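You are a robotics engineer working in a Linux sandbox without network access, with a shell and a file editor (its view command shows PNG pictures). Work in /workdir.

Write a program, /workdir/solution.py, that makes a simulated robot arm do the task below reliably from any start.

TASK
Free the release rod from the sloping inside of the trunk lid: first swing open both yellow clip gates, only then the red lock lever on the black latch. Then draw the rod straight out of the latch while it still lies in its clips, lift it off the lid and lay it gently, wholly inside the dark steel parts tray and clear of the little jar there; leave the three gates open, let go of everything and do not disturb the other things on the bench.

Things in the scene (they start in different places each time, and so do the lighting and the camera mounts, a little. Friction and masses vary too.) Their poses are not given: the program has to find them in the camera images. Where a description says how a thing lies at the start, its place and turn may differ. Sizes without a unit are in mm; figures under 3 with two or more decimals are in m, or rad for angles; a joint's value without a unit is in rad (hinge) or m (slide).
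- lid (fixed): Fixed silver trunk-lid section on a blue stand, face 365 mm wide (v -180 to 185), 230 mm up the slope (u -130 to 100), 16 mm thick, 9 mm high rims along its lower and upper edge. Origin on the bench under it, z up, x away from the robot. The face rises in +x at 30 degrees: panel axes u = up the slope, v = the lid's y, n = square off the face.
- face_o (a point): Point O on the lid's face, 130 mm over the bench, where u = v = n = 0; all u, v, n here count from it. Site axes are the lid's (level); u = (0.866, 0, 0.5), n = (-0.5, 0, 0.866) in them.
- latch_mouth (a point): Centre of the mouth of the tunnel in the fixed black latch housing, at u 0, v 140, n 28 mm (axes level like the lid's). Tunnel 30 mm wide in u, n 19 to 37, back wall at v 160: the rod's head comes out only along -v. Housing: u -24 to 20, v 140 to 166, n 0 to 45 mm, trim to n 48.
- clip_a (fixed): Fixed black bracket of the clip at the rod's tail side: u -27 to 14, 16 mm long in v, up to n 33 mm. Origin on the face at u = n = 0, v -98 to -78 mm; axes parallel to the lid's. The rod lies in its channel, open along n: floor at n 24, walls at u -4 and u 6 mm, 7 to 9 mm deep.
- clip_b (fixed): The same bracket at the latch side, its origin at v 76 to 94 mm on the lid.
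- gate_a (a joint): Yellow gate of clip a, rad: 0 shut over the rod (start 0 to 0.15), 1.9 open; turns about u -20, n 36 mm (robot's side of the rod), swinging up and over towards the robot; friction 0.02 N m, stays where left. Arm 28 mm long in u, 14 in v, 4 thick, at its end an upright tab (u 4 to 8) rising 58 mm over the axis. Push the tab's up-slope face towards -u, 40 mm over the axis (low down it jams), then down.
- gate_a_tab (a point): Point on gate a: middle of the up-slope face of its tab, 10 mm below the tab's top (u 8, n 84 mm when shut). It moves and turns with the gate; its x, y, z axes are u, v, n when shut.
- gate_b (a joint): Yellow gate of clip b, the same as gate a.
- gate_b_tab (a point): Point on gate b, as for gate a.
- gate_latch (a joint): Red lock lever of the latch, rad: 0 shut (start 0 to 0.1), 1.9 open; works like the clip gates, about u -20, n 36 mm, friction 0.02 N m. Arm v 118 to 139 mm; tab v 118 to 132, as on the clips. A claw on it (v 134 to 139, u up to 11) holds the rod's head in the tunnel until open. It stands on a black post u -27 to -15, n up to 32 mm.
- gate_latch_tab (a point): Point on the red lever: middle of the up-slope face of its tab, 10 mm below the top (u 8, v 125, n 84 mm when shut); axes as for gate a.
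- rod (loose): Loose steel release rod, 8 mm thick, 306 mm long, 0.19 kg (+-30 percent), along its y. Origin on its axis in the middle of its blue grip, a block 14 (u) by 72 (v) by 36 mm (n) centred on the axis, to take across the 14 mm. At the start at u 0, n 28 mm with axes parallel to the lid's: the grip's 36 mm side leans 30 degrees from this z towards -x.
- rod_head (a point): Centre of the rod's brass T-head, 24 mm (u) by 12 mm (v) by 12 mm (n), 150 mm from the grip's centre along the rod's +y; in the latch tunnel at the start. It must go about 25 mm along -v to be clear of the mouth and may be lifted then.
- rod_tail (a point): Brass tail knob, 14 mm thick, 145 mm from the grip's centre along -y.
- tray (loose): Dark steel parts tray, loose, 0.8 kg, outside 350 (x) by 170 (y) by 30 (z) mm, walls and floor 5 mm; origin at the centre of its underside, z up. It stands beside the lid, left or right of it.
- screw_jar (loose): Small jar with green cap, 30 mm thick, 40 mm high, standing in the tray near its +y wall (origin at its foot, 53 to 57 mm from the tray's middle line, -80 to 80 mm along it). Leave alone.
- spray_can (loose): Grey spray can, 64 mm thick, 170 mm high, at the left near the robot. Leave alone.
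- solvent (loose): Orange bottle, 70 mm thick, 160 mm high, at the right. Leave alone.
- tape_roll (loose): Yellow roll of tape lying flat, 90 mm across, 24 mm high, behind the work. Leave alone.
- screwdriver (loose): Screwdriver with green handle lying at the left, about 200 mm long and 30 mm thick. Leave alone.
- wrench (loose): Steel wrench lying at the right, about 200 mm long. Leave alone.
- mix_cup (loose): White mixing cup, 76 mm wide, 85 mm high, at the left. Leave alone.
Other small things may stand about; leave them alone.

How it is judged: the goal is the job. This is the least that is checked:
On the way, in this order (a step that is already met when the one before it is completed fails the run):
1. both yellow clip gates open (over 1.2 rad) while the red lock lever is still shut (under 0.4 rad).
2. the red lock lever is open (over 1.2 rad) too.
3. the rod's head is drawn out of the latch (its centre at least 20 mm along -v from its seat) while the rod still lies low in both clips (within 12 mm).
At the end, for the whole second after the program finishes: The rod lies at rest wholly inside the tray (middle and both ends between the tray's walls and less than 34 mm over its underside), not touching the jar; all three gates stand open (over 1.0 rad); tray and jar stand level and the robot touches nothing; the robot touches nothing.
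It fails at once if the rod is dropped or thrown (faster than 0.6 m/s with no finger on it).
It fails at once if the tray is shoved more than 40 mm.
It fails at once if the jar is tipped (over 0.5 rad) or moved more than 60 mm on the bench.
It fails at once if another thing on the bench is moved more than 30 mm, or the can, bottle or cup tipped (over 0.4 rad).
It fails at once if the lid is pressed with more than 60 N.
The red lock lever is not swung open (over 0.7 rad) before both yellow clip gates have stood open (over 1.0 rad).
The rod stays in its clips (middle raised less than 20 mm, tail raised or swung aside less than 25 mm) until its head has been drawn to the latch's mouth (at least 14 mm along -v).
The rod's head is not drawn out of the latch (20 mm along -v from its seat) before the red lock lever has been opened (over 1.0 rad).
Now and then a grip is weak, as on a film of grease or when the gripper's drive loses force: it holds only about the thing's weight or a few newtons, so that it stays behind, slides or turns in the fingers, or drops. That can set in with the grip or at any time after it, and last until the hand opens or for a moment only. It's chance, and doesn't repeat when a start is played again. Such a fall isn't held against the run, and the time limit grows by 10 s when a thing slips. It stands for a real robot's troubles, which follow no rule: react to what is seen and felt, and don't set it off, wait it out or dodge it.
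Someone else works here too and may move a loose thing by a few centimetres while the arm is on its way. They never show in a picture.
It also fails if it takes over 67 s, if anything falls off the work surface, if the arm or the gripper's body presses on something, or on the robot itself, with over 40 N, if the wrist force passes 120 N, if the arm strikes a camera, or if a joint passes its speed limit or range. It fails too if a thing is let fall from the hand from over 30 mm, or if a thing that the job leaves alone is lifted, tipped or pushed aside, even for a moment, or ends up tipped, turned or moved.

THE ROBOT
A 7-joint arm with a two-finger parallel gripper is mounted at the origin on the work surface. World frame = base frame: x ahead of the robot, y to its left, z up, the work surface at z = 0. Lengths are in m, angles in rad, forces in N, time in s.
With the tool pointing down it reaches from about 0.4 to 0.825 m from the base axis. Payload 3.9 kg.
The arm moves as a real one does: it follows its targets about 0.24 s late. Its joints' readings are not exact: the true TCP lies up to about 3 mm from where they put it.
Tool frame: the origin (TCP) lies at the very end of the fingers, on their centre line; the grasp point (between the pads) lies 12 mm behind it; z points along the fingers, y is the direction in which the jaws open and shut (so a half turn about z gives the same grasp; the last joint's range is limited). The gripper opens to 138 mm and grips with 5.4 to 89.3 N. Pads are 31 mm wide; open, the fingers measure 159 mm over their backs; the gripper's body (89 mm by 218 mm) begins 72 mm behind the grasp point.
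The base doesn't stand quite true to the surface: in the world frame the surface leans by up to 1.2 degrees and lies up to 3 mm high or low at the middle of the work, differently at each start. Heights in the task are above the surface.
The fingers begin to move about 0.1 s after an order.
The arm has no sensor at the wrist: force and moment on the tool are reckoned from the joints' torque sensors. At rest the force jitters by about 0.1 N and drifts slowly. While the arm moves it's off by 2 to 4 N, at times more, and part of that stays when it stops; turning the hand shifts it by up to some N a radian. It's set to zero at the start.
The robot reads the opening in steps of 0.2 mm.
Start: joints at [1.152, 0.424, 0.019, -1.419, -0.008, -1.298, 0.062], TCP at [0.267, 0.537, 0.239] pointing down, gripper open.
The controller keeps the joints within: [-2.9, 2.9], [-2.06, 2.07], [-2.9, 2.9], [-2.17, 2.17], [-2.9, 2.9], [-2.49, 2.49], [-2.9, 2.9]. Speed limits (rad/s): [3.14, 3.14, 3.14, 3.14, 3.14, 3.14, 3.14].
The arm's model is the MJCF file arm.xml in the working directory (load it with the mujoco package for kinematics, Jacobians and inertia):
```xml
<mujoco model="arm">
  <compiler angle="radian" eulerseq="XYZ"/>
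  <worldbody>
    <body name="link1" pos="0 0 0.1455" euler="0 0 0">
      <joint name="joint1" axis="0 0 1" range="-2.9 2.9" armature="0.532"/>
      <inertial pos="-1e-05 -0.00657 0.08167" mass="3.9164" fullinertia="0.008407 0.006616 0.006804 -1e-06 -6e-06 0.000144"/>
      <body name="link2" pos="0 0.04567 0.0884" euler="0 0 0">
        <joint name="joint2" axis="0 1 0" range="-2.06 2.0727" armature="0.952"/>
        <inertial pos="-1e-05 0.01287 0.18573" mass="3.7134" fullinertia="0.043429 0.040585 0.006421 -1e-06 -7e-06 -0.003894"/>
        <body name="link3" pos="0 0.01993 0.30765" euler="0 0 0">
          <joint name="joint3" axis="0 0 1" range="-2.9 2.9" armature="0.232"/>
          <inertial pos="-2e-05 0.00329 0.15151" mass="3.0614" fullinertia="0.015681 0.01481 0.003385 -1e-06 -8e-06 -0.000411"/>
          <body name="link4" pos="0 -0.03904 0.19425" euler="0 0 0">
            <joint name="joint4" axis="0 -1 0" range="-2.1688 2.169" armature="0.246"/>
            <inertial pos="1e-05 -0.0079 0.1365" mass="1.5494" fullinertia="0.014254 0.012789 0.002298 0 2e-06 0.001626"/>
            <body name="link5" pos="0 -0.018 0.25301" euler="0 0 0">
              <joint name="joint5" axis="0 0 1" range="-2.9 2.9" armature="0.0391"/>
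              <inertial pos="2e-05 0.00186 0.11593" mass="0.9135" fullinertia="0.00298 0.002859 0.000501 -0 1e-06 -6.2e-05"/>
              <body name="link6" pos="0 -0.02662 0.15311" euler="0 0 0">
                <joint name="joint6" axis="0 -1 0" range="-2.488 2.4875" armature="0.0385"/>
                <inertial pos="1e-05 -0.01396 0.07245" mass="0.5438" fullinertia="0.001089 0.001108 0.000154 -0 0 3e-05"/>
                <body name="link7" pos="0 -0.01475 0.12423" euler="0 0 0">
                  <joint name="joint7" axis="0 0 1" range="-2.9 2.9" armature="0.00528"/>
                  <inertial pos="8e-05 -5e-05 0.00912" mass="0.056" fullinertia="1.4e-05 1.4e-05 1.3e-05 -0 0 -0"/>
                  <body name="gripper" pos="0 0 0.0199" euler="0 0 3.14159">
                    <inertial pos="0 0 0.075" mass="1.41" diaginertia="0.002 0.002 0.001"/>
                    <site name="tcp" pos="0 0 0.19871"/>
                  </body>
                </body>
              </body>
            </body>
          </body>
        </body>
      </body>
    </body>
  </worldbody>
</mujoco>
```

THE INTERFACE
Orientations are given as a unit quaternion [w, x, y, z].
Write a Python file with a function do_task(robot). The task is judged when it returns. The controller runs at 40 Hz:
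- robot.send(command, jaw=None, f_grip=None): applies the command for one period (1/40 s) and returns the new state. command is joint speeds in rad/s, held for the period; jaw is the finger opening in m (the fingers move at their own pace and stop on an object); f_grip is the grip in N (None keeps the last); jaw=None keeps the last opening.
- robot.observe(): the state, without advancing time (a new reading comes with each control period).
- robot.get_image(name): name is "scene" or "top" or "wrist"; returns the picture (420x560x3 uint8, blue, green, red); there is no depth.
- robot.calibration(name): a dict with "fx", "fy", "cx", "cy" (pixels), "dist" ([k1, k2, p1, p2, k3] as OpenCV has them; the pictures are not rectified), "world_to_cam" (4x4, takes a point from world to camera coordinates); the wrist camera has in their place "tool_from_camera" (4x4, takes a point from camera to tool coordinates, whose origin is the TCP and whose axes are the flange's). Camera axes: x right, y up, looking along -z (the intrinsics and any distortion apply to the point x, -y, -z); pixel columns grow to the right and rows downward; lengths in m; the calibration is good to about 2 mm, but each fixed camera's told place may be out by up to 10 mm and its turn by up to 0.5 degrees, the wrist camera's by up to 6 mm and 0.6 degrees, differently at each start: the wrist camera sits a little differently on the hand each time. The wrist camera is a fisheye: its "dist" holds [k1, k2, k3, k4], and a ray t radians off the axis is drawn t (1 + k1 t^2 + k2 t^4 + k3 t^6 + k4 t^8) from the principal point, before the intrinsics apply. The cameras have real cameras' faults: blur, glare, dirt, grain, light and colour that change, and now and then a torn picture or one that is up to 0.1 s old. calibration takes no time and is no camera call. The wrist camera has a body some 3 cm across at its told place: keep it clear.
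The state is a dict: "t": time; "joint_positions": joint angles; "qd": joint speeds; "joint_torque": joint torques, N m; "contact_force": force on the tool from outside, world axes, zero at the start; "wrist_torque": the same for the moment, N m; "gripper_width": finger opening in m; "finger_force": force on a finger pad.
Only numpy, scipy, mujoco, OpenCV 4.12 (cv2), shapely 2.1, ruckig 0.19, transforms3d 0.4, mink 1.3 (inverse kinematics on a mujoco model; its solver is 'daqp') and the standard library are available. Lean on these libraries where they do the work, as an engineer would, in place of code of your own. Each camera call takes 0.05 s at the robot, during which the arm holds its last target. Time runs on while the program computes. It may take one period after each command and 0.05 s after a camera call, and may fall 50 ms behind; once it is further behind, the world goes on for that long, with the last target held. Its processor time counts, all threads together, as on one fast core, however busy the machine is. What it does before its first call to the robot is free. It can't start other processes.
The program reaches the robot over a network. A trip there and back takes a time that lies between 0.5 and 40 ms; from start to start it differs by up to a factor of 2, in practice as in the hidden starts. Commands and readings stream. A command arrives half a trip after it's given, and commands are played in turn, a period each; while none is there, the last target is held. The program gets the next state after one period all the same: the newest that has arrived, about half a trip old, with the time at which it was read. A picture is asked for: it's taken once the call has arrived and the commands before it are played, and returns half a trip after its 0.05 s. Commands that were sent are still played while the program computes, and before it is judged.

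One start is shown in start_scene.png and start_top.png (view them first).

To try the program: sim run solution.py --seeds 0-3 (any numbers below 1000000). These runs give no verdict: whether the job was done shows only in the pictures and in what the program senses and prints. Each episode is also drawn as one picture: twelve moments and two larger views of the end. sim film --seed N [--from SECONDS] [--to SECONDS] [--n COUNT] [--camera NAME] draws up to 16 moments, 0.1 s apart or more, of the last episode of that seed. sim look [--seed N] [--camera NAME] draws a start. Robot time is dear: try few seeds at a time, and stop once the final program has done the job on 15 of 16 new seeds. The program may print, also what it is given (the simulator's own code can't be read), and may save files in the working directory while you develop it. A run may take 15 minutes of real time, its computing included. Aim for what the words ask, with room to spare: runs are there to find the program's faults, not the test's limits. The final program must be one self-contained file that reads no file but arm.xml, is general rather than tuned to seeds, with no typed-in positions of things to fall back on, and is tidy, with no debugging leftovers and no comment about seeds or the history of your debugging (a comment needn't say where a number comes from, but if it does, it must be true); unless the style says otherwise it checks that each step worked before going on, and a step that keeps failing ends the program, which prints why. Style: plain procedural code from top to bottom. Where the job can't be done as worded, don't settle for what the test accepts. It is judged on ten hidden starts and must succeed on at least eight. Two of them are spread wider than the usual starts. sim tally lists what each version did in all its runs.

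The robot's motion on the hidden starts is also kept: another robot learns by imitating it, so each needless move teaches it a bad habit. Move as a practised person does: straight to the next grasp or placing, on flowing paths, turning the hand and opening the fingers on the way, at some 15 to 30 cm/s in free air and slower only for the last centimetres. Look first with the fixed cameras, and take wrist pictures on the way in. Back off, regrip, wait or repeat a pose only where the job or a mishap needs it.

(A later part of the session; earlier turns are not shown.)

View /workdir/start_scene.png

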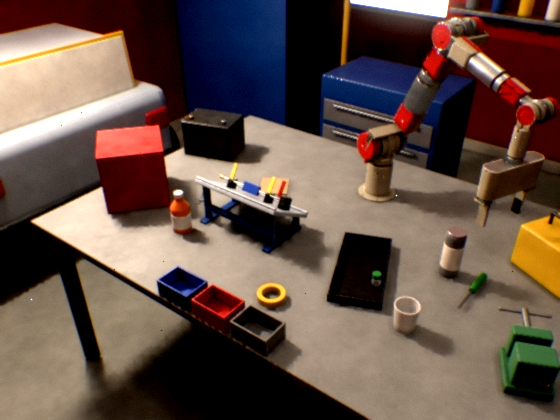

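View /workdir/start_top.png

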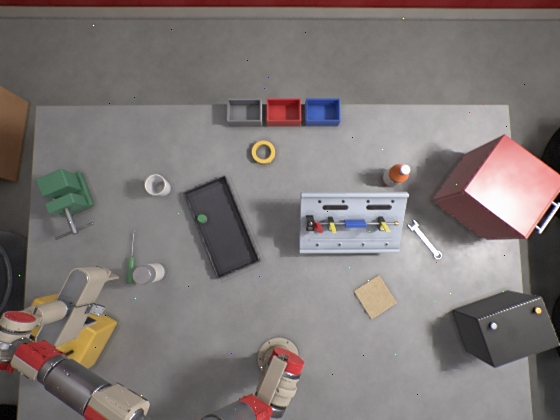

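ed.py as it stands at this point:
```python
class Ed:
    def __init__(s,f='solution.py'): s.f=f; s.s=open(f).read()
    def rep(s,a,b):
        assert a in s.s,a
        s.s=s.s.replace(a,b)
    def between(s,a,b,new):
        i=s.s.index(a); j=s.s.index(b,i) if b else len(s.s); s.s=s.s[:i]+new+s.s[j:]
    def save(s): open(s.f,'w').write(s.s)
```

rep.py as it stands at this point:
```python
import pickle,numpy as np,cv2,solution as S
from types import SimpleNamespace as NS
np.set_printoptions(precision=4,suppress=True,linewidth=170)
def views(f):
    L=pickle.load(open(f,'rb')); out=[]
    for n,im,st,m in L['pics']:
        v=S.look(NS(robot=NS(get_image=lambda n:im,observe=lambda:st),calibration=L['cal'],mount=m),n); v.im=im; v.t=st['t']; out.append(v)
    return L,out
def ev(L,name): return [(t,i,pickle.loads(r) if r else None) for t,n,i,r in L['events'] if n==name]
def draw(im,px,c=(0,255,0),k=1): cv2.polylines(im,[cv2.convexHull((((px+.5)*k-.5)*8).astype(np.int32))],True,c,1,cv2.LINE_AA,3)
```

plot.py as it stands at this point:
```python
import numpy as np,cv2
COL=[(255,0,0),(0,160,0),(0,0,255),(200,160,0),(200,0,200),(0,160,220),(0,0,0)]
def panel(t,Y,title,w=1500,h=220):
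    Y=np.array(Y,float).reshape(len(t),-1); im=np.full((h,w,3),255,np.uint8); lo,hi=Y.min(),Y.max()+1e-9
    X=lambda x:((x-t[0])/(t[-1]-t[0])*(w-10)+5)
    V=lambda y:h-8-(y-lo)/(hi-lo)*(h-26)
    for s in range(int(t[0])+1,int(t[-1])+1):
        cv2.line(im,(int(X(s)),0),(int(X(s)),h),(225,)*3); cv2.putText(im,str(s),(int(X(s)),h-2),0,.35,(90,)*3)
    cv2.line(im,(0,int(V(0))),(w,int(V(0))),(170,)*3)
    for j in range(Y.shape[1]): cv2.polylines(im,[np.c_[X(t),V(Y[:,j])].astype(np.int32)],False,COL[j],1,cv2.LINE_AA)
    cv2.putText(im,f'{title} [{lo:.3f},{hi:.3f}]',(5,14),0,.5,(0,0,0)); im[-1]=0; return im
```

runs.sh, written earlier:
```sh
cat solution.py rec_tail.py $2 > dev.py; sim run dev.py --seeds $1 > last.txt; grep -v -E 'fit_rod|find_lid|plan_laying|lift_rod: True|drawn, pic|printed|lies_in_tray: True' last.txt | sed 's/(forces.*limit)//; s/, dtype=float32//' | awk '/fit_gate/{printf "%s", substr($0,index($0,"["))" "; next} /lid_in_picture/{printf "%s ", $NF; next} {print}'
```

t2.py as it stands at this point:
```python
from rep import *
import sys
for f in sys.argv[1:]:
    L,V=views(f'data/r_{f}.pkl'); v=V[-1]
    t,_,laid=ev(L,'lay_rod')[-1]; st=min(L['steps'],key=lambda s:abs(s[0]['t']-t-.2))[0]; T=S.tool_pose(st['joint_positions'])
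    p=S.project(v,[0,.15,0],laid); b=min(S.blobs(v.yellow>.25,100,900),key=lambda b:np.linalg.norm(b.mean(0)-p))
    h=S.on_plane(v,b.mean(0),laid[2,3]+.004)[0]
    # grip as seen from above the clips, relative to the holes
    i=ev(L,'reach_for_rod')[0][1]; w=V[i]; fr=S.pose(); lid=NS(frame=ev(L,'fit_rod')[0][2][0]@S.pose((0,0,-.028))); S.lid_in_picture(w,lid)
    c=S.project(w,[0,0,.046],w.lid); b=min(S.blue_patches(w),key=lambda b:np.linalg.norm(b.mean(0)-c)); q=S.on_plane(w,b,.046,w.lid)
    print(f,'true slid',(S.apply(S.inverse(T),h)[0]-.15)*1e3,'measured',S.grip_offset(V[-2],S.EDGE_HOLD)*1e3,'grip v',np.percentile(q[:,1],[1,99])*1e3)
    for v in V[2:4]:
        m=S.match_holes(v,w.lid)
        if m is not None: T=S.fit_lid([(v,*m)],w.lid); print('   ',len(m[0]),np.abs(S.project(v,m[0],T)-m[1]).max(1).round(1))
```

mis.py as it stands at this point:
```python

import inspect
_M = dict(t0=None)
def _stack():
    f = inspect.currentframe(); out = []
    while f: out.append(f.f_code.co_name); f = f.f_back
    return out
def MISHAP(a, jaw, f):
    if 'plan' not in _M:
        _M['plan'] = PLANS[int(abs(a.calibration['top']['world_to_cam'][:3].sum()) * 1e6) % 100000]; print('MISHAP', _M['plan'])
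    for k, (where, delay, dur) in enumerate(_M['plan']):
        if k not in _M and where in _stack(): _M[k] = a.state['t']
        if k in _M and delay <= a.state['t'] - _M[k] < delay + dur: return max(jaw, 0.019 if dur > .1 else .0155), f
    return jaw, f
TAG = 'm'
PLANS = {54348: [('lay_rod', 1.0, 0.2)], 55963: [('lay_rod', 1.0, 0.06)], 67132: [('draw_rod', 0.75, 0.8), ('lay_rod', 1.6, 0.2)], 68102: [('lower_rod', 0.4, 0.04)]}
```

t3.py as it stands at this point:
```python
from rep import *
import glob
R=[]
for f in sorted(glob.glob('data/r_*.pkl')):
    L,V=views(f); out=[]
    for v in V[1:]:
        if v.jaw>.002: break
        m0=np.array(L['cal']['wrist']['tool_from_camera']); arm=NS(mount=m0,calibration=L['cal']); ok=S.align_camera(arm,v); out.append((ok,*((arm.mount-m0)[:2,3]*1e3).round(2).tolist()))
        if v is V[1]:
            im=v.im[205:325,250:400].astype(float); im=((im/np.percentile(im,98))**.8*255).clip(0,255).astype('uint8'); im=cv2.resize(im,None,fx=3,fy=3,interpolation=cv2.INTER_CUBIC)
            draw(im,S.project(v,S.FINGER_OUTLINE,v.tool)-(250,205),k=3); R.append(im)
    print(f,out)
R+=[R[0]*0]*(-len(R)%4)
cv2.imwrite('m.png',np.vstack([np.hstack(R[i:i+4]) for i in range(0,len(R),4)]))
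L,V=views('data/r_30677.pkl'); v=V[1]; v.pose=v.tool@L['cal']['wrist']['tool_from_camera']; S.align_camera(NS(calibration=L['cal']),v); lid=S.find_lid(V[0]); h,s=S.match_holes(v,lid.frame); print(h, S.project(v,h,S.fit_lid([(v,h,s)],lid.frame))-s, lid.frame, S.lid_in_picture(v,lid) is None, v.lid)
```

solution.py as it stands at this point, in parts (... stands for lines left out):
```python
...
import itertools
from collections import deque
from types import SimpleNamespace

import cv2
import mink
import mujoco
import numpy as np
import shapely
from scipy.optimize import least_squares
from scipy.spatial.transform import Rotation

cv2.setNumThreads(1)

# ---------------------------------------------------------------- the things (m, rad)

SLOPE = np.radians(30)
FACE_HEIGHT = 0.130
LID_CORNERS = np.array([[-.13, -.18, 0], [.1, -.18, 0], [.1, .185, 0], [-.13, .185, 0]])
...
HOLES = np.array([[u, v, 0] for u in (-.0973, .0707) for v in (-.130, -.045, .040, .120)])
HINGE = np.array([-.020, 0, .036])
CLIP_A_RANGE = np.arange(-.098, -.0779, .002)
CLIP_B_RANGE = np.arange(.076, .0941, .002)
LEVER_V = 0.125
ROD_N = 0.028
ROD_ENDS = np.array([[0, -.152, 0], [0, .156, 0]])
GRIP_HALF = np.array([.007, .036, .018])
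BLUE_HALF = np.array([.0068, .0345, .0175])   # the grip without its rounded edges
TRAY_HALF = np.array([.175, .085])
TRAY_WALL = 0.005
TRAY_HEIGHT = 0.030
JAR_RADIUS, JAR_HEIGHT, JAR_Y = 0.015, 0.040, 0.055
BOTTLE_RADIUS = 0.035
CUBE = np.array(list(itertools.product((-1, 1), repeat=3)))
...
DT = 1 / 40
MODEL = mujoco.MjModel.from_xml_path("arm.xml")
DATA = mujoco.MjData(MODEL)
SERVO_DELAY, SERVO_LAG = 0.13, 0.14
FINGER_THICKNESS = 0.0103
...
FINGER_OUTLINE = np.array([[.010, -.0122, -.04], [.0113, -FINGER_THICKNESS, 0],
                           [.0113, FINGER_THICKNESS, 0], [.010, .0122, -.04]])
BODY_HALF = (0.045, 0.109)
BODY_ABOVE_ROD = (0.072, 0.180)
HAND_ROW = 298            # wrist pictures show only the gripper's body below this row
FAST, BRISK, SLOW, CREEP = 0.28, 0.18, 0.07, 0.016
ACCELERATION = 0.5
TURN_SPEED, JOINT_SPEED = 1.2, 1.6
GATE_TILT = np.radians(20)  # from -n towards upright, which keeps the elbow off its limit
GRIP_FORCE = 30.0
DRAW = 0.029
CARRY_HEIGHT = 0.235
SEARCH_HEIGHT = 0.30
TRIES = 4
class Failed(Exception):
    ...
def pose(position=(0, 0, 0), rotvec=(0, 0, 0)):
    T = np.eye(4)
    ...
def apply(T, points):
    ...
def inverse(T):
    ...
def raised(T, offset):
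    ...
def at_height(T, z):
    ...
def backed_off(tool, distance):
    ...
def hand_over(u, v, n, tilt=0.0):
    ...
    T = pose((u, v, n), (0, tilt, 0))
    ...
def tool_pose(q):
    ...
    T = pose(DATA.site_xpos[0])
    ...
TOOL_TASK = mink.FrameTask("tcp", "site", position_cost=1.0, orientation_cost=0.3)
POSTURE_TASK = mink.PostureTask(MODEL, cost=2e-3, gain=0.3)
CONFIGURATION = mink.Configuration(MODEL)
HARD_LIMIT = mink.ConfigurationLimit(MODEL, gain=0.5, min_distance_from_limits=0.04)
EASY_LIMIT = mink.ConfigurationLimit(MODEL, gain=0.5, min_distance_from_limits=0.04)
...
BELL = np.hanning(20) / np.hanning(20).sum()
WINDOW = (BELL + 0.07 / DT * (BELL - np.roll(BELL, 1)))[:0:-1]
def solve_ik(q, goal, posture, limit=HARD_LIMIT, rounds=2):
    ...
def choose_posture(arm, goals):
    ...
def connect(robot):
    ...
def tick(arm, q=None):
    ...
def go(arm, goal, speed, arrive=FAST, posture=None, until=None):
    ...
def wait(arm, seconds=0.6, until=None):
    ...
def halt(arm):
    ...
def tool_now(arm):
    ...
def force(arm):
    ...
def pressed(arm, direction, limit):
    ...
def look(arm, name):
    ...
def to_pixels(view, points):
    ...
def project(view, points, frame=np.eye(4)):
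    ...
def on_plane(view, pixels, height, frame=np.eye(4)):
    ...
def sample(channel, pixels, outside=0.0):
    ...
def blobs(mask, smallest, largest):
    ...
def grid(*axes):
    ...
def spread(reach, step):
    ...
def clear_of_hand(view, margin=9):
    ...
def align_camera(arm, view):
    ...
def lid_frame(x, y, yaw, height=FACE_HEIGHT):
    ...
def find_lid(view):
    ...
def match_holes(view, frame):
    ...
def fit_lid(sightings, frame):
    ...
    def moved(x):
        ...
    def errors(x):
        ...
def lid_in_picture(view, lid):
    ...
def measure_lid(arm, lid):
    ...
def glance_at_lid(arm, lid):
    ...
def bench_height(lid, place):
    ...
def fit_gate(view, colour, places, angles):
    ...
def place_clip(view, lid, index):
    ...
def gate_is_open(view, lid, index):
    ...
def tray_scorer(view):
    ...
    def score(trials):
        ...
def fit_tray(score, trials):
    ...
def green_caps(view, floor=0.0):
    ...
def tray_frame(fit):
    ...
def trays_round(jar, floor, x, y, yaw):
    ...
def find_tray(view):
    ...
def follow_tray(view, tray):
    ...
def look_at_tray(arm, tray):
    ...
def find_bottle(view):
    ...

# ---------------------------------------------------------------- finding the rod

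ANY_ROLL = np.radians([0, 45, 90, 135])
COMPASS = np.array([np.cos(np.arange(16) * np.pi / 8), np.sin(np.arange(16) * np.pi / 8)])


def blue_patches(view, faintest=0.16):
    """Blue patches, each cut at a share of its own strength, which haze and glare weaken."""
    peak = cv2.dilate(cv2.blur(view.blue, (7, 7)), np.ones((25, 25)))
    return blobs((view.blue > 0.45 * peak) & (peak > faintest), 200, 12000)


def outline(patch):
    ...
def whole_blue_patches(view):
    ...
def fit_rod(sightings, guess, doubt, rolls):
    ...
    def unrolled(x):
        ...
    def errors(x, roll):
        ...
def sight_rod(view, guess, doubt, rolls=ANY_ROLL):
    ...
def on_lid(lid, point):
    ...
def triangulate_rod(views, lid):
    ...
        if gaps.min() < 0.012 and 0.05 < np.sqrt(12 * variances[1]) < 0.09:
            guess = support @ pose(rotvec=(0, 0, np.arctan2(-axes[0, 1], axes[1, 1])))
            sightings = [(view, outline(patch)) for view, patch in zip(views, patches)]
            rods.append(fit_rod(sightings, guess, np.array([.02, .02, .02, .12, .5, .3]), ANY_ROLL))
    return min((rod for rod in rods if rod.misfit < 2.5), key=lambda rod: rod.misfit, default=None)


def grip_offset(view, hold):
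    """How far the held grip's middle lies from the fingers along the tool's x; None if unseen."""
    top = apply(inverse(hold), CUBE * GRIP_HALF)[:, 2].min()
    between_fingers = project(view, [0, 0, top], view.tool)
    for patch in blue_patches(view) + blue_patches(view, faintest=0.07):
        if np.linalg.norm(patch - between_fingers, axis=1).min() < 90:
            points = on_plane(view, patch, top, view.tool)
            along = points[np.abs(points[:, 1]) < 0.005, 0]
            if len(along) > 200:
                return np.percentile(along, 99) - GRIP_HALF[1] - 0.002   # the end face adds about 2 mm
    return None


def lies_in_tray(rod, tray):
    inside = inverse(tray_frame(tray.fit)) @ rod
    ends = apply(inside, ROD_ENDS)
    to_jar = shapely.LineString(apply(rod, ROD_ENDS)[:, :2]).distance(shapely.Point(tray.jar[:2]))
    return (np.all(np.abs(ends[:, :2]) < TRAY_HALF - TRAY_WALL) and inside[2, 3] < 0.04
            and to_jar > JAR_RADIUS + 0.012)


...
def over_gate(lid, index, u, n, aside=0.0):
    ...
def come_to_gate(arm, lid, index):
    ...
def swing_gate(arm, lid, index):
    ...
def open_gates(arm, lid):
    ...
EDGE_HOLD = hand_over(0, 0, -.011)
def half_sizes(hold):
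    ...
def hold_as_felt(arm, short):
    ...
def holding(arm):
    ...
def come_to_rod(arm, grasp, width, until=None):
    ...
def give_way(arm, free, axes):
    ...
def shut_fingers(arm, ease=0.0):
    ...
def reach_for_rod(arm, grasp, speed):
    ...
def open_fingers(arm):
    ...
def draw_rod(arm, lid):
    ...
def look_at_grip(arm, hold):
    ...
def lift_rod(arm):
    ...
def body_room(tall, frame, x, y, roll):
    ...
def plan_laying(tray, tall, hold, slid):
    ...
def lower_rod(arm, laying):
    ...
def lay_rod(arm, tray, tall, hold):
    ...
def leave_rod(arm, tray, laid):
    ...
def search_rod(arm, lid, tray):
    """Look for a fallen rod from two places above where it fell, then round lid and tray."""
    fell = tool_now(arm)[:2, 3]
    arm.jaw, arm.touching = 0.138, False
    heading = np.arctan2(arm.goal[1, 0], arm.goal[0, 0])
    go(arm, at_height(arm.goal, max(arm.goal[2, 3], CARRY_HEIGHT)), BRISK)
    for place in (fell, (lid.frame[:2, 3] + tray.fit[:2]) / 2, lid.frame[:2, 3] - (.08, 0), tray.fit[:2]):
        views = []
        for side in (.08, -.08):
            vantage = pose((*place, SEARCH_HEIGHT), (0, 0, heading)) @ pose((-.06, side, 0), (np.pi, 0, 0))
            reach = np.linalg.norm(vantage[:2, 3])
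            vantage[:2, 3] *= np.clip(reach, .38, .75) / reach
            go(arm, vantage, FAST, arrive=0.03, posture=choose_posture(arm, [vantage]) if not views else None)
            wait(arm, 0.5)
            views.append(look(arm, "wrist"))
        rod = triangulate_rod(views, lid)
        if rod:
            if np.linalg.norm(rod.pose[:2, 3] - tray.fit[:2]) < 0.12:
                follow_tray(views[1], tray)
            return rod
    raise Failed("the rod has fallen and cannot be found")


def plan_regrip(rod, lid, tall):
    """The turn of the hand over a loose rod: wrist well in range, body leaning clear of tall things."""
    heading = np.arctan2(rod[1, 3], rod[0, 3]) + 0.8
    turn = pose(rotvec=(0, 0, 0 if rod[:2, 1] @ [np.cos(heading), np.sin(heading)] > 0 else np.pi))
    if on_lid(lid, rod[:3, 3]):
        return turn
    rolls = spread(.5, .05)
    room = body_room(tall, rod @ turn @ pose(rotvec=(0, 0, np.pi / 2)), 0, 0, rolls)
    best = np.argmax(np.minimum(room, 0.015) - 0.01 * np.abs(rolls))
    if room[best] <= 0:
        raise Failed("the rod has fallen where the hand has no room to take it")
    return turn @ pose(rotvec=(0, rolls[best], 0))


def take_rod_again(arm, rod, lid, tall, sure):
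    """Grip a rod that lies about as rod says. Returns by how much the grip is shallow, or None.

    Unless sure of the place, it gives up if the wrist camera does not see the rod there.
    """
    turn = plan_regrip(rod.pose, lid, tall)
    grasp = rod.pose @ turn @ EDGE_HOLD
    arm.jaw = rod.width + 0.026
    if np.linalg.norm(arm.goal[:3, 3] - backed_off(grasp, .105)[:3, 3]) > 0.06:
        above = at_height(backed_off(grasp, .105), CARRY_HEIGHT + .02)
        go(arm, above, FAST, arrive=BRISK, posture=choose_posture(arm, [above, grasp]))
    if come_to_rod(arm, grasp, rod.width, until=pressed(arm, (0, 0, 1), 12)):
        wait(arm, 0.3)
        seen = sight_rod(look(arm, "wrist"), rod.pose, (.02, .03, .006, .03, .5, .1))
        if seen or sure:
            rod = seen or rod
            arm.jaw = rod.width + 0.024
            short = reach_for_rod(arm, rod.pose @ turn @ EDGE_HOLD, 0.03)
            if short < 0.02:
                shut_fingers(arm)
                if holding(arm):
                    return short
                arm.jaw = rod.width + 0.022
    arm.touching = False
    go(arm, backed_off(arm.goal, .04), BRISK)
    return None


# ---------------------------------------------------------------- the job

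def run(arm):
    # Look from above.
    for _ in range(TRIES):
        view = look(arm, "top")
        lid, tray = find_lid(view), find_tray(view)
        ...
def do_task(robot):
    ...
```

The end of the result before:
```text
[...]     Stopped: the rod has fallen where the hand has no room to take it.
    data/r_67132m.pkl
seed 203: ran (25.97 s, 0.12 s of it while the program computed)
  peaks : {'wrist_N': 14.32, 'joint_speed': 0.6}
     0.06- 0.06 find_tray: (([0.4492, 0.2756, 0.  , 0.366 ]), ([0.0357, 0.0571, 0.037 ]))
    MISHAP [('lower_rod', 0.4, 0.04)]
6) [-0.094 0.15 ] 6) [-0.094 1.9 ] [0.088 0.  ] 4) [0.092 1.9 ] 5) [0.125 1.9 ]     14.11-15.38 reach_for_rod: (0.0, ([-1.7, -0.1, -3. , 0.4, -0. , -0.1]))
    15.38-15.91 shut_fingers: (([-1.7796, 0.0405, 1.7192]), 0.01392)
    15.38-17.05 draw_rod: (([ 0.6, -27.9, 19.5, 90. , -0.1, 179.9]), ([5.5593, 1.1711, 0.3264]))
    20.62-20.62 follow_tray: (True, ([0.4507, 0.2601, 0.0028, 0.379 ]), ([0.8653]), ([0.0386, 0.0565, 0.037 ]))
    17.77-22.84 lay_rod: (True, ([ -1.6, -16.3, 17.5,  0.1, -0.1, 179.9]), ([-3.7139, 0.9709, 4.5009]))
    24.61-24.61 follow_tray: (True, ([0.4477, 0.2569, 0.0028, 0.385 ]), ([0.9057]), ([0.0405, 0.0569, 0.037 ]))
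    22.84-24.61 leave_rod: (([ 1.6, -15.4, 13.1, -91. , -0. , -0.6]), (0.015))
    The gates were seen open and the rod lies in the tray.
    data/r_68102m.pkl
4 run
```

```bash
cd /workdir; python - <<'E'
import pickle,cv2,numpy as np
W=[]
for f,n in (('54348m',8),('67132m',2),('55963m',2)):
    L=pickle.load(open(f'data/r_{f}.pkl','rb')); W+=[cv2.putText(p[1][:320,30:530].copy(),f"{f} {p[2]['t']:.1f}",(5,15),0,.6,(0,255,0),2) for p in L['pics'][-n:]]
cv2.imwrite('w.png',np.vstack([np.hstack(W[i:i+4]) for i in range(0,len(W),4)]))
E
grep fit_rod last.txt | head -20
```

View /workdir/w.png

```text
    14.14-14.14 fit_rod: (([ 578.1, -183.8, 158.1,  -5. , -31.1,  -0.3]), ([ 1. , -0.3, 0. , -0. , -0. , -0. ]), (0.014), (2.23))
    14.21-14.21 fit_rod: (([ 519.3, -229.2, 145.4,  1.2, -29.3,  1.2]), ([-1.9, -2.9, 0. , -0. , -0. , -0. ]), (0.014), (2.46))
    25.02-25.02 fit_rod: (([593.3, 288.4, 26.6, -86. , -0. , -0.9]), ([ 1. ,  0.4, -14.4, -0.9, -0. , -0.9]), (0.015), (0.48))
    14.41-14.41 fit_rod: (([ 502.9, -179.3, 150.7,  3.5, -29.8,  0.3]), ([-0.4, -0.8, 0. , 0. , 0. , -0. ]), (0.014), (2.5))
    24.44-24.44 fit_rod: (([513.4, 40.7,  7.9, 104. ,  0. ,  1.1]), ([-0.3, 0.6, 1.5, -1.3, 0. , 1.1]), (0.037), (0.67))
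    14.11-14.11 fit_rod: (([ 529. , -214.6, 155.8,  -5.3, -30. ,  0.3]), ([ 0.1, -0.1, -0. , 0. , 0. , -0. ]), (0.014), (2.16))
    24.61-24.61 fit_rod: (([454.9, 243.3, 15.9, -68.9, -0. , -0.6]), ([ 0.8, -0.6, -15.4, -0.6, -0. , -0.6]), (0.015), (0.36))
```

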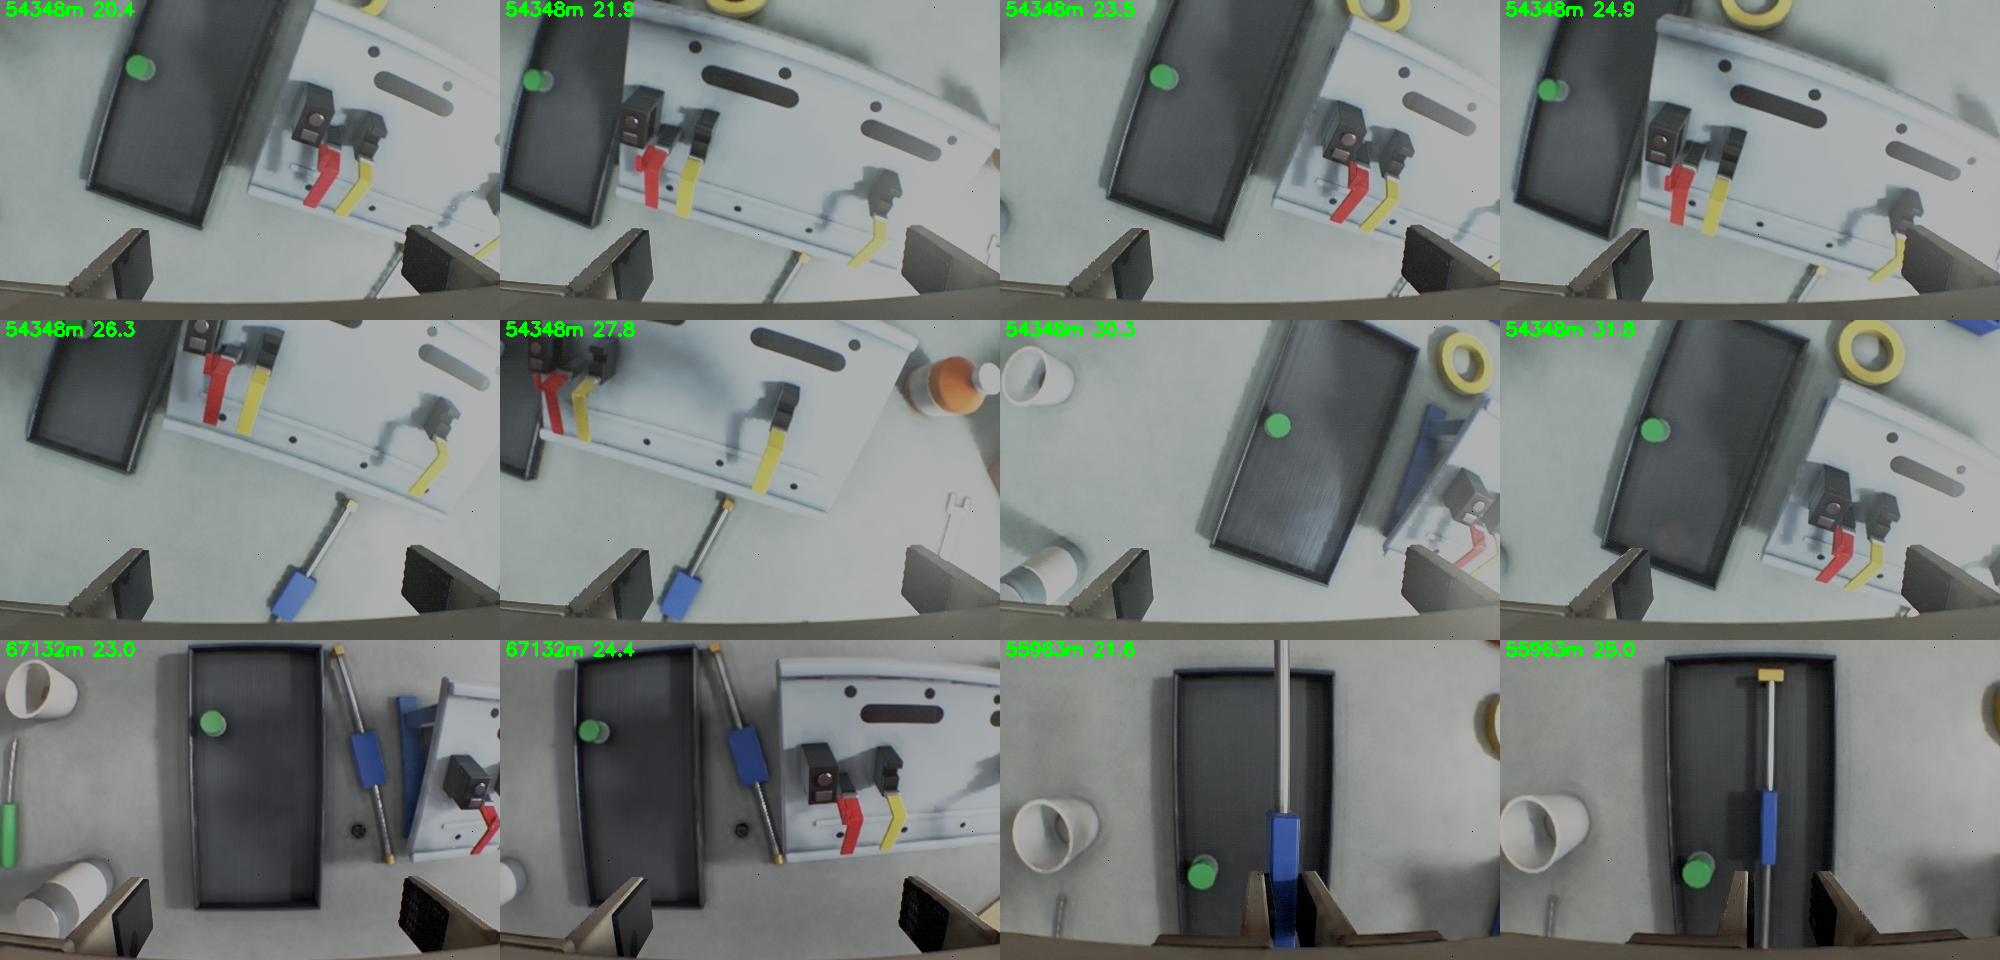

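```bash
cd /workdir; python - <<'E'
from ed import Ed
e=Ed(); rep,between=e.rep,e.between
rep("(fell, (lid.frame[:2, 3] + tray.fit[:2]) / 2, lid.frame[:2, 3] - (.08, 0), tray.fit[:2])","(fell, apply(lid.frame, (-.26, 0, 0))[:2], (lid.frame[:2, 3] + tray.fit[:2]) / 2, tray.fit[:2])")
rep("then round lid and tray.","then at the lid's foot and the tray.")
rep("np.clip(reach, .38, .75)","np.clip(reach, .33, .75)")
rep('''    return turn @ pose(rotvec=(0, rolls[best], 0))
''','''    # Close to the base the hand leans outwards, or the elbow would have to fold too far.
    reach = np.linalg.norm(rod[:2, 3])
    lean = np.clip(3 * (0.41 - reach), 0, 0.3) * np.cross((0, 0, 1), rod[:3, 3]) / reach
    return pose(rotvec=rod[:3, :3].T @ lean) @ turn @ pose(rotvec=(0, rolls[best], 0))
''')
e.save()
E
sed -i "s/55963: \[('lay_rod', 1.0, 0.06)\]/55963: [('lay_rod', 0.7, 0.2)]/" mis.py; bash runs.sh 200-201 mis.py
```

```text
seed 200: ran (47.39 s, 0.28 s of it while the program computed)
  peaks : {'wrist_N': 31.38, 'joint_speed': 0.52}
     0.07- 0.07 find_tray: (([ 0.6063, 0.1083, 0.  , -0.132 ]), ([0.0012, 0.058 , 0.037 ]))
    MISHAP [('lay_rod', 1.0, 0.2)]
6) [-0.09 0.15] 6) [-0.09 1.8 ]      7.01- 7.01 fit_gate: None None) [0.09 1.9 ] 5) [0.125 1.9 ]     14.17-15.44 reach_for_rod: (0.0, ([-0.9, -2. , -2.1, 0.1, -0. , 0.2]))
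    15.44-15.99 shut_fingers: (([-2.7639, 0.4018, -0.4635]), 0.01392)
    15.44-17.05 draw_rod: (([ 0.5, -30.8, 19.3, 90.2,  0.1, 179.9]), ([-2.572 , 2.3268, -5.3585]))
    17.77-19.20 lay_rod: (False, ([  8.7, -168.5, 235.5,  48. ,  -2. , 157.9]), ([-0.1278, -1.192 , -1.5616]))
    19.20-21.96 search_rod: (([ 611.3, -142.7, 143.4,  -7.6, -30.3,  7. ]), (0.03636183210231533), (0.9706019073799494))
    21.96-21.96 lies_in_tray: False
    The rod is not in the tray yet; taking it again.
    24.39-27.27 reach_for_rod: ((0.010783749968325623), ([ -0.2,  3.3, -10.8, -0.4, -0. , -0.2]))
    27.27-27.82 shut_fingers: (([-2.4342, 0.0354, -1.0192]), 0.03576)
    21.96-27.82 take_rod_again: 0.010783749968325623
    31.15-31.15 follow_tray: (True, ([ 0.6098, 0.1184, 0.0047, -0.113 ]), ([0.9899]), ([0.001 , 0.0569, 0.037 ]))
    28.52-33.12 lay_rod: (True, ([-49.2, 10. , 22.9,  0. , -0.1, 180. ]), ([-1.5337, 1.5434, 4.4163]))
    34.88-34.88 follow_tray: (True, ([ 0.6229, 0.1169, 0.0047, -0.119 ]), ([0.6477]), ([-0.0118, 0.057 , 0.037 ]))
    33.12-34.88 leave_rod: (([-59.6, 10.4, 28.7, -90. ,  0. ,  0.1]), (0.037))
    34.88-34.88 lies_in_tray: False
    The rod is not in the tray yet; taking it again.
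    36.85-38.77 reach_for_rod: (0.0, ([-0.1, -0.2, -1.6, -0. , -0. , 0. ]))
    38.77-39.30 shut_fingers: (([-1.0422, 0.403 , 0.246 ]), 0.03576)
    34.88-39.30 take_rod_again: 0.0
    41.78-41.78 follow_tray: (True, ([ 0.6137, 0.1169, 0.0047, -0.104 ]), ([0.9612]), ([0.0021, 0.0577, 0.037 ]))
    40.73-44.18 lay_rod: (True, ([ 0.4, -18.8,  8. , -0. , -0.1, 165.6]), ([-1.5315, -0.643 , 5.3926]))
    45.99-45.99 follow_tray: (True, ([ 0.6107, 0.119 , 0.0047, -0.119 ]), ([1.044]), ([-0.0005, 0.0563, 0.037 ]))
    44.18-45.99 leave_rod: (([ 2.9, -22.8, 15.4, -88.5,  0. , -1.5]), (0.038))
    The gates were seen open and the rod lies in the tray.
    data/r_54348m.pkl
seed 201: ran (57.3 s, 0.46 s of it while the program computed)
  peaks : {'wrist_N': 49.09, 'joint_speed': 0.57}
     0.07- 0.07 find_tray: (([0.5931, 0.3078, 0.  , 0.101 ]), ([-0.0409, 0.0587, 0.037 ]))
    MISHAP [('lay_rod', 0.7, 0.2)]
6) [-0.086 0.  ] 6) [-0.09 1.9 ] [0.076 0.  ] 4) [0.076 1.8 ] 5) [0.125 1.9 ]     14.22-15.52 reach_for_rod: (0.0, ([-1. , 0.8, -2.8, 0.1, -0.1, -0.1]))
    15.52-16.07 shut_fingers: (([2.2404, 0.0544, 2.4865]), 0.01392)
    15.52-17.77 draw_rod: (([  0.4, -31.6,  18.1,  90.1,  -0.4, -179.9]), ([6.0758, 5.4411, 9.144 ]))
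    18.55-19.70 lay_rod: (False, ([ -97.3, -421.7, 239.1,  62.8,  -1.5, 158.9]), ([ 0.9846, -0.6505, 0.0692]))
    19.70-22.68 search_rod: (([ 555.9, -149.3, 146.1,  3.6, -29.3,  -1.5]), (0.036821327925180204), (0.6922803539019102))
    22.68-22.68 lies_in_tray: False
    The rod is not in the tray yet; taking it again.
    24.56-26.78 reach_for_rod: ((0.03947732957768336), ([ 3.4, -1.2, -39.5,  0.6,  0.3,  0.2]))
    22.68-27.08 take_rod_again: None
    27.08-29.93 search_rod: (([ 558.9, -148.9, 146.9,  1.8, -29.2,  2.8]), (0.0369379155134055), (0.908522261020928))
    29.93-29.93 lies_in_tray: False
    The rod is not in the tray yet; taking it again.
    31.65-33.85 reach_for_rod: ((0.034028147715489926), ([ 1.1, -1.2, -34. ,  0.9,  0.3,  0.2]))
    29.93-34.15 take_rod_again: None
    34.15-37.04 search_rod: (([ 558.9, -149. , 147.1,  0.9, -29.3,  2.3]), (0.03678788304003722), (0.7813526300270112))
    37.04-37.04 lies_in_tray: False
    The rod is not in the tray yet; taking it again.
    38.75-40.95 reach_for_rod: ((0.033504516382998374), ([ 1.6, -1. , -33.5,  1. ,  0.3,  0.2]))
    37.04-41.25 take_rod_again: None
    41.25-44.14 search_rod: (([ 558.7, -149. , 147.5,  1.4, -29.3,  2.1]), (0.037112295171023), (0.8472888847045851))
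    44.14-44.14 lies_in_tray: False
    The rod is not in the tray yet; taking it again.
    45.84-47.99 reach_for_rod: ((0.03355356912210301), ([ -1.5, -2.3, -33.6,  0.7,  0.1,  0.3]))
    44.14-48.29 take_rod_again: None
    48.29-51.17 search_rod: (([ 558.9, -149. , 147.1,  1.5, -29.3,  1.7]), (0.03682277123729588), (0.8363757671275897))
    51.17-51.17 lies_in_tray: False
    The rod is not in the tray yet; taking it again.
    52.87-55.02 reach_for_rod: ((0.037352504512880344), ([ 3.4, -0.7, -37.4,  0.4,  0.4,  0.3]))
    51.17-55.32 take_rod_again: None
    Stopped: the rod keeps getting away.
    data/r_55963m.pkl
2 run
```

```bash
cd /workdir; python - <<'E'
import pickle,cv2,numpy as np
W=[]
for f,ts in (('54348m',(24.4,31.15,34.9,46)),('55963m',(22.6,24.5,31.6,38.7))):
    L=pickle.load(open(f'data/r_{f}.pkl','rb')); W+=[cv2.putText(min(L['pics'],key=lambda p:abs(p[2]['t']-t))[1][:320,30:530].copy(),f"{f} {t}",(5,15),0,.6,(0,255,0),2) for t in ts]
cv2.imwrite('w.png',np.vstack([np.hstack(W[i:i+4]) for i in range(0,len(W),4)]))
E
cat > t6.py <<'E'
from rep import *
L,V=views('data/r_54348m.pkl'); v=min(V,key=lambda v:abs(v.t-31.15)); h=S.pose(rotvec=(0,np.pi/2,0))@S.backed_off(S.EDGE_HOLD,.0108); print(S.grip_offset(v,h),[ (len(p),p.min(0),p.max(0)) for p in S.blue_patches(v)], v.blue[20:200:12,312])
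E
python t6.py
```

View /workdir/w.png

```text
0.047894160195230275 [(1769, array([317,  77]), array([368, 167])), (8098, array([275, 176]), array([344, 297]))] [-0.2228 -0.1451 -0.1038 -0.0818 -0.0662 -0.0648 -0.0698 -0.0672 -0.0637 -0.0622 -0.0622 -0.0589 -0.0587  0.0109  0.6454]
```

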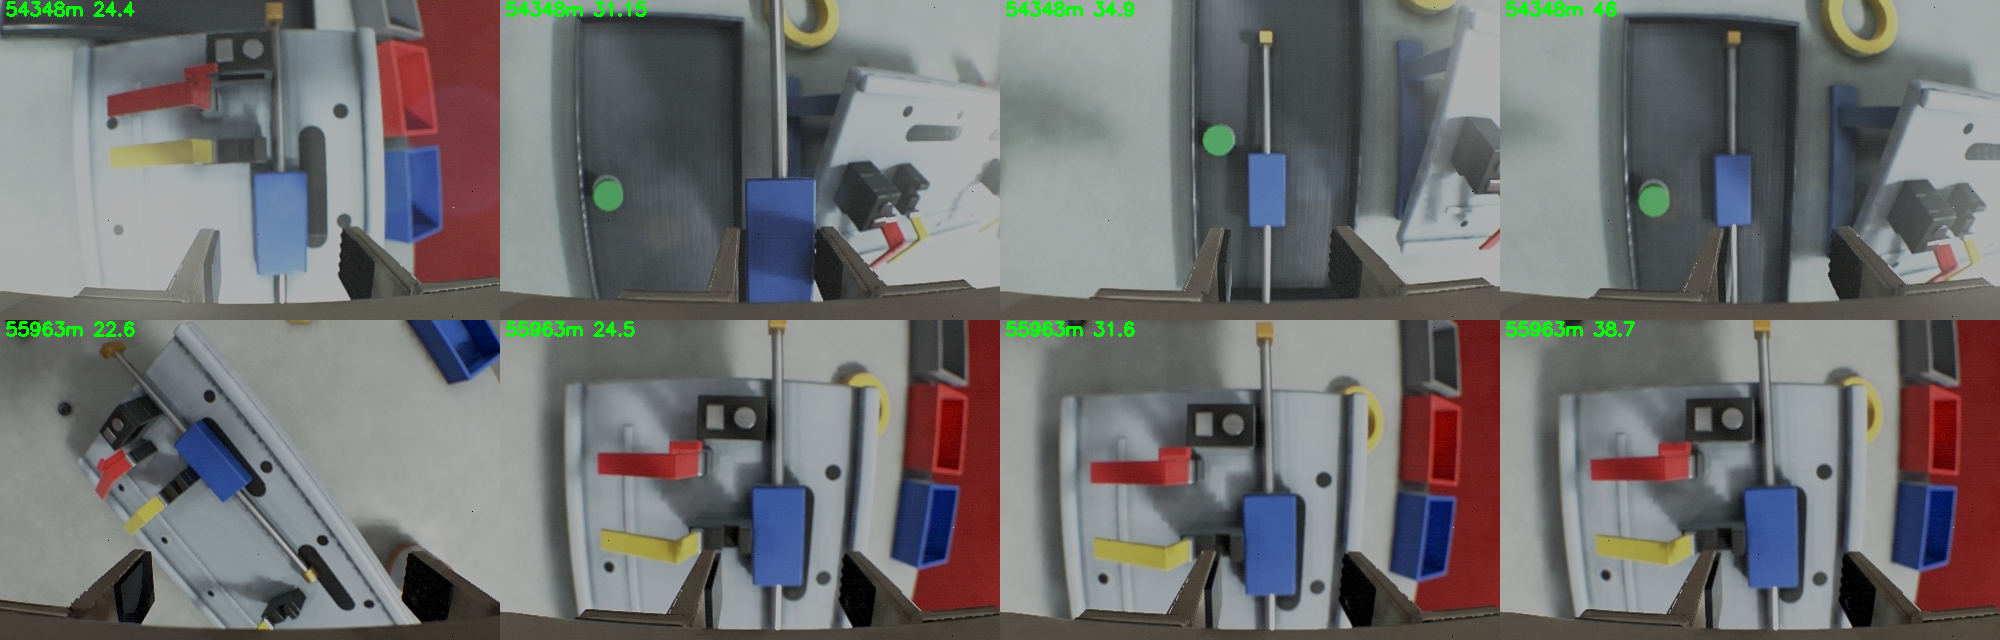

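```bash
cd /workdir; python - <<'E'
from ed import Ed
e=Ed(); rep,between=e.rep,e.between
between("def grip_offset","def lies_in_tray",'''def grip_offset(view, hold):
    """How far the held grip's middle lies from the fingers along the tool's x; None if unseen.

    It follows the grip's top outwards to where the blue gives way to the steel rod.
    """
    top = apply(inverse(hold), CUBE * GRIP_HALF)[:, 2].min()
    along = np.arange(-.01, .085, .0005)
    lines = grid(spread(.001, .001), along, [top])[:, [1, 0, 2]].reshape(3, -1, 3)
    blue = median_filter(sample(view.blue, project(view, lines, view.tool)).mean(axis=0), 9)
    level = np.percentile(blue, 90)
    if level < 0.07:
        return None
    return along[blue > 0.55 * level].max() - GRIP_HALF[1]


''')
rep("from scipy.optimize","from scipy.ndimage import median_filter\nfrom scipy.optimize")
rep("def blue_patches(view, faintest=0.16):","def blue_patches(view):"); rep("(peak > faintest)","(peak > 0.14)")
between("    if come_to_rod(arm, grasp, rod.width, until","# ---------------------------------------------------------------- the job",'''    if not come_to_rod(arm, grasp, rod.width, until=pressed(arm, (0, 0, 1), 12)):
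        raise Failed("something is in the way of the hand over the rod")
    wait(arm, 0.3)
    seen = sight_rod(look(arm, "wrist"), rod.pose, (.02, .03, .006, .03, .5, .1))
    if not (seen or sure):
        return None
    rod = seen or rod

    # Where a clip or a wall stops a finger, another part of the grip may be free.
    for along in (0, .026, -.026):
        grasp = rod.pose @ pose((0, along, 0)) @ turn @ EDGE_HOLD
        arm.jaw = rod.width + 0.024
        go(arm, backed_off(grasp, .055), 0.1)
        short = reach_for_rod(arm, grasp, 0.022)
        if short < 0.02:
            shut_fingers(arm)
            if holding(arm):
                return short
        arm.touching = False
        go(arm, backed_off(grasp, .055), 0.1)
        if short < 0.02:
            break
    return None


''')
e.save()
E
cat > t6.py <<'E'
from rep import *
import glob
for f in sorted(glob.glob('data/r_*.pkl')):
    L,V=views(f); o=[]
    for t,i,_ in ev(L,'grip_offset'):
        v=V[i]; h=S.EDGE_HOLD if v.jaw<.025 else S.pose(rotvec=(0,np.pi/2,0))@S.backed_off(S.EDGE_HOLD,.01)
        g=S.grip_offset(v,h); o.append(None if g is None else round(float(g)*1e3,1))
    print(f[7:-4],o,end=' | ')
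E
python t6.py; echo; python t5.py
```

```text
03502 [1.5, 1.5, 2.0] | 14536 [5.0, 5.0, 5.0] | 17413 [-20.5, -20.0, -14.0] | 17413m [-19.5, -19.5, -12.5] | 29835 [3.0, 3.5] | 30677 [4.0, 4.0, 6.5] | 42481 [-6.0, -6.0, -1.5] | 54348 [0.0, -0.5, -0.5] | 54348m [3.5, 3.5, 1.5, -1.5] | 54578 [-1.0, -1.0, -0.5] | 55963 [0.5, 0.0, 0.5] | 55963m [6.0, 6.0] | 56724 [0.5, 0.5, 0.5] | 56724m [0.5, 0.5, 0.5, 2.5] | 57111 [5.0, 5.0, 6.0] | 60469 [-3.0, -1.5, 3.0] | 62130 [2.5, 2.0, 3.5] | 62130m [2.0, 2.0, 2.5] | 67132 [-0.5, 0.0, 0.5] | 67132m [0.5, 2.0, 2.5, 2.5] | 67693 [1.5, 1.5, 2.0] | 68102 [0.5, 1.0, 1.0] | 68102m [1.0, 1.0, 1.5] | 73965 [2.5, 2.5, 2.5] | 78306 [1.5, 1.5, 1.5] | 91061 [0.0, 0.5, 0.5] | 91061m [0.5, 0.5, 5.5] | 92477 [2.0, 2.0, 2.5] | 98797 [3.0, 3.0, 3.0] | 
19
('blur', 'grip tray') 1 ['17413']
('bright', 'align') 1 ['98797']
('bright', 'gate0') 2 ['54348', '98797']
('bright', 'gate1') 2 ['92477', '98797']
('bright', 'gate2') 1 ['98797']
('bright', 'grip diff') 2 ['57111', '98797']
('bright', 'grip tray') 7 ['17413', '54578', '55963', '60469', '73965', '91061', '98797']
('bright', 'off m') 1 ['98797']
('noise', 'grip diff') 1 ['17413']
('none', 'grip tray') 1 ['17413']
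```

```bash
cd /workdir; cat > t7.py <<'E'
from rep import *
from plot import panel
import glob
from scipy.ndimage import median_filter
P=[]
for f in ('17413','42481','60469','57111','91061m','98797','30677'):
    L,V=views(f'data/r_{f}.pkl'); Y=[]; along=np.arange(-.01,.085,.0005)
    for t,i,_ in ev(L,'grip_offset'):
        v=V[i]; Y.append(median_filter(S.sample(v.blue,S.project(v,S.grid(S.spread(.001,.001),along,[-.029])[:,[1,0,2]].reshape(3,-1,3),v.tool)).mean(0),9))
    P.append(panel(along*100,np.array(Y).T,f,w=900,h=150))
cv2.imwrite('m.png',np.vstack(P))
E
python t7.py
```

View /workdir/m.png

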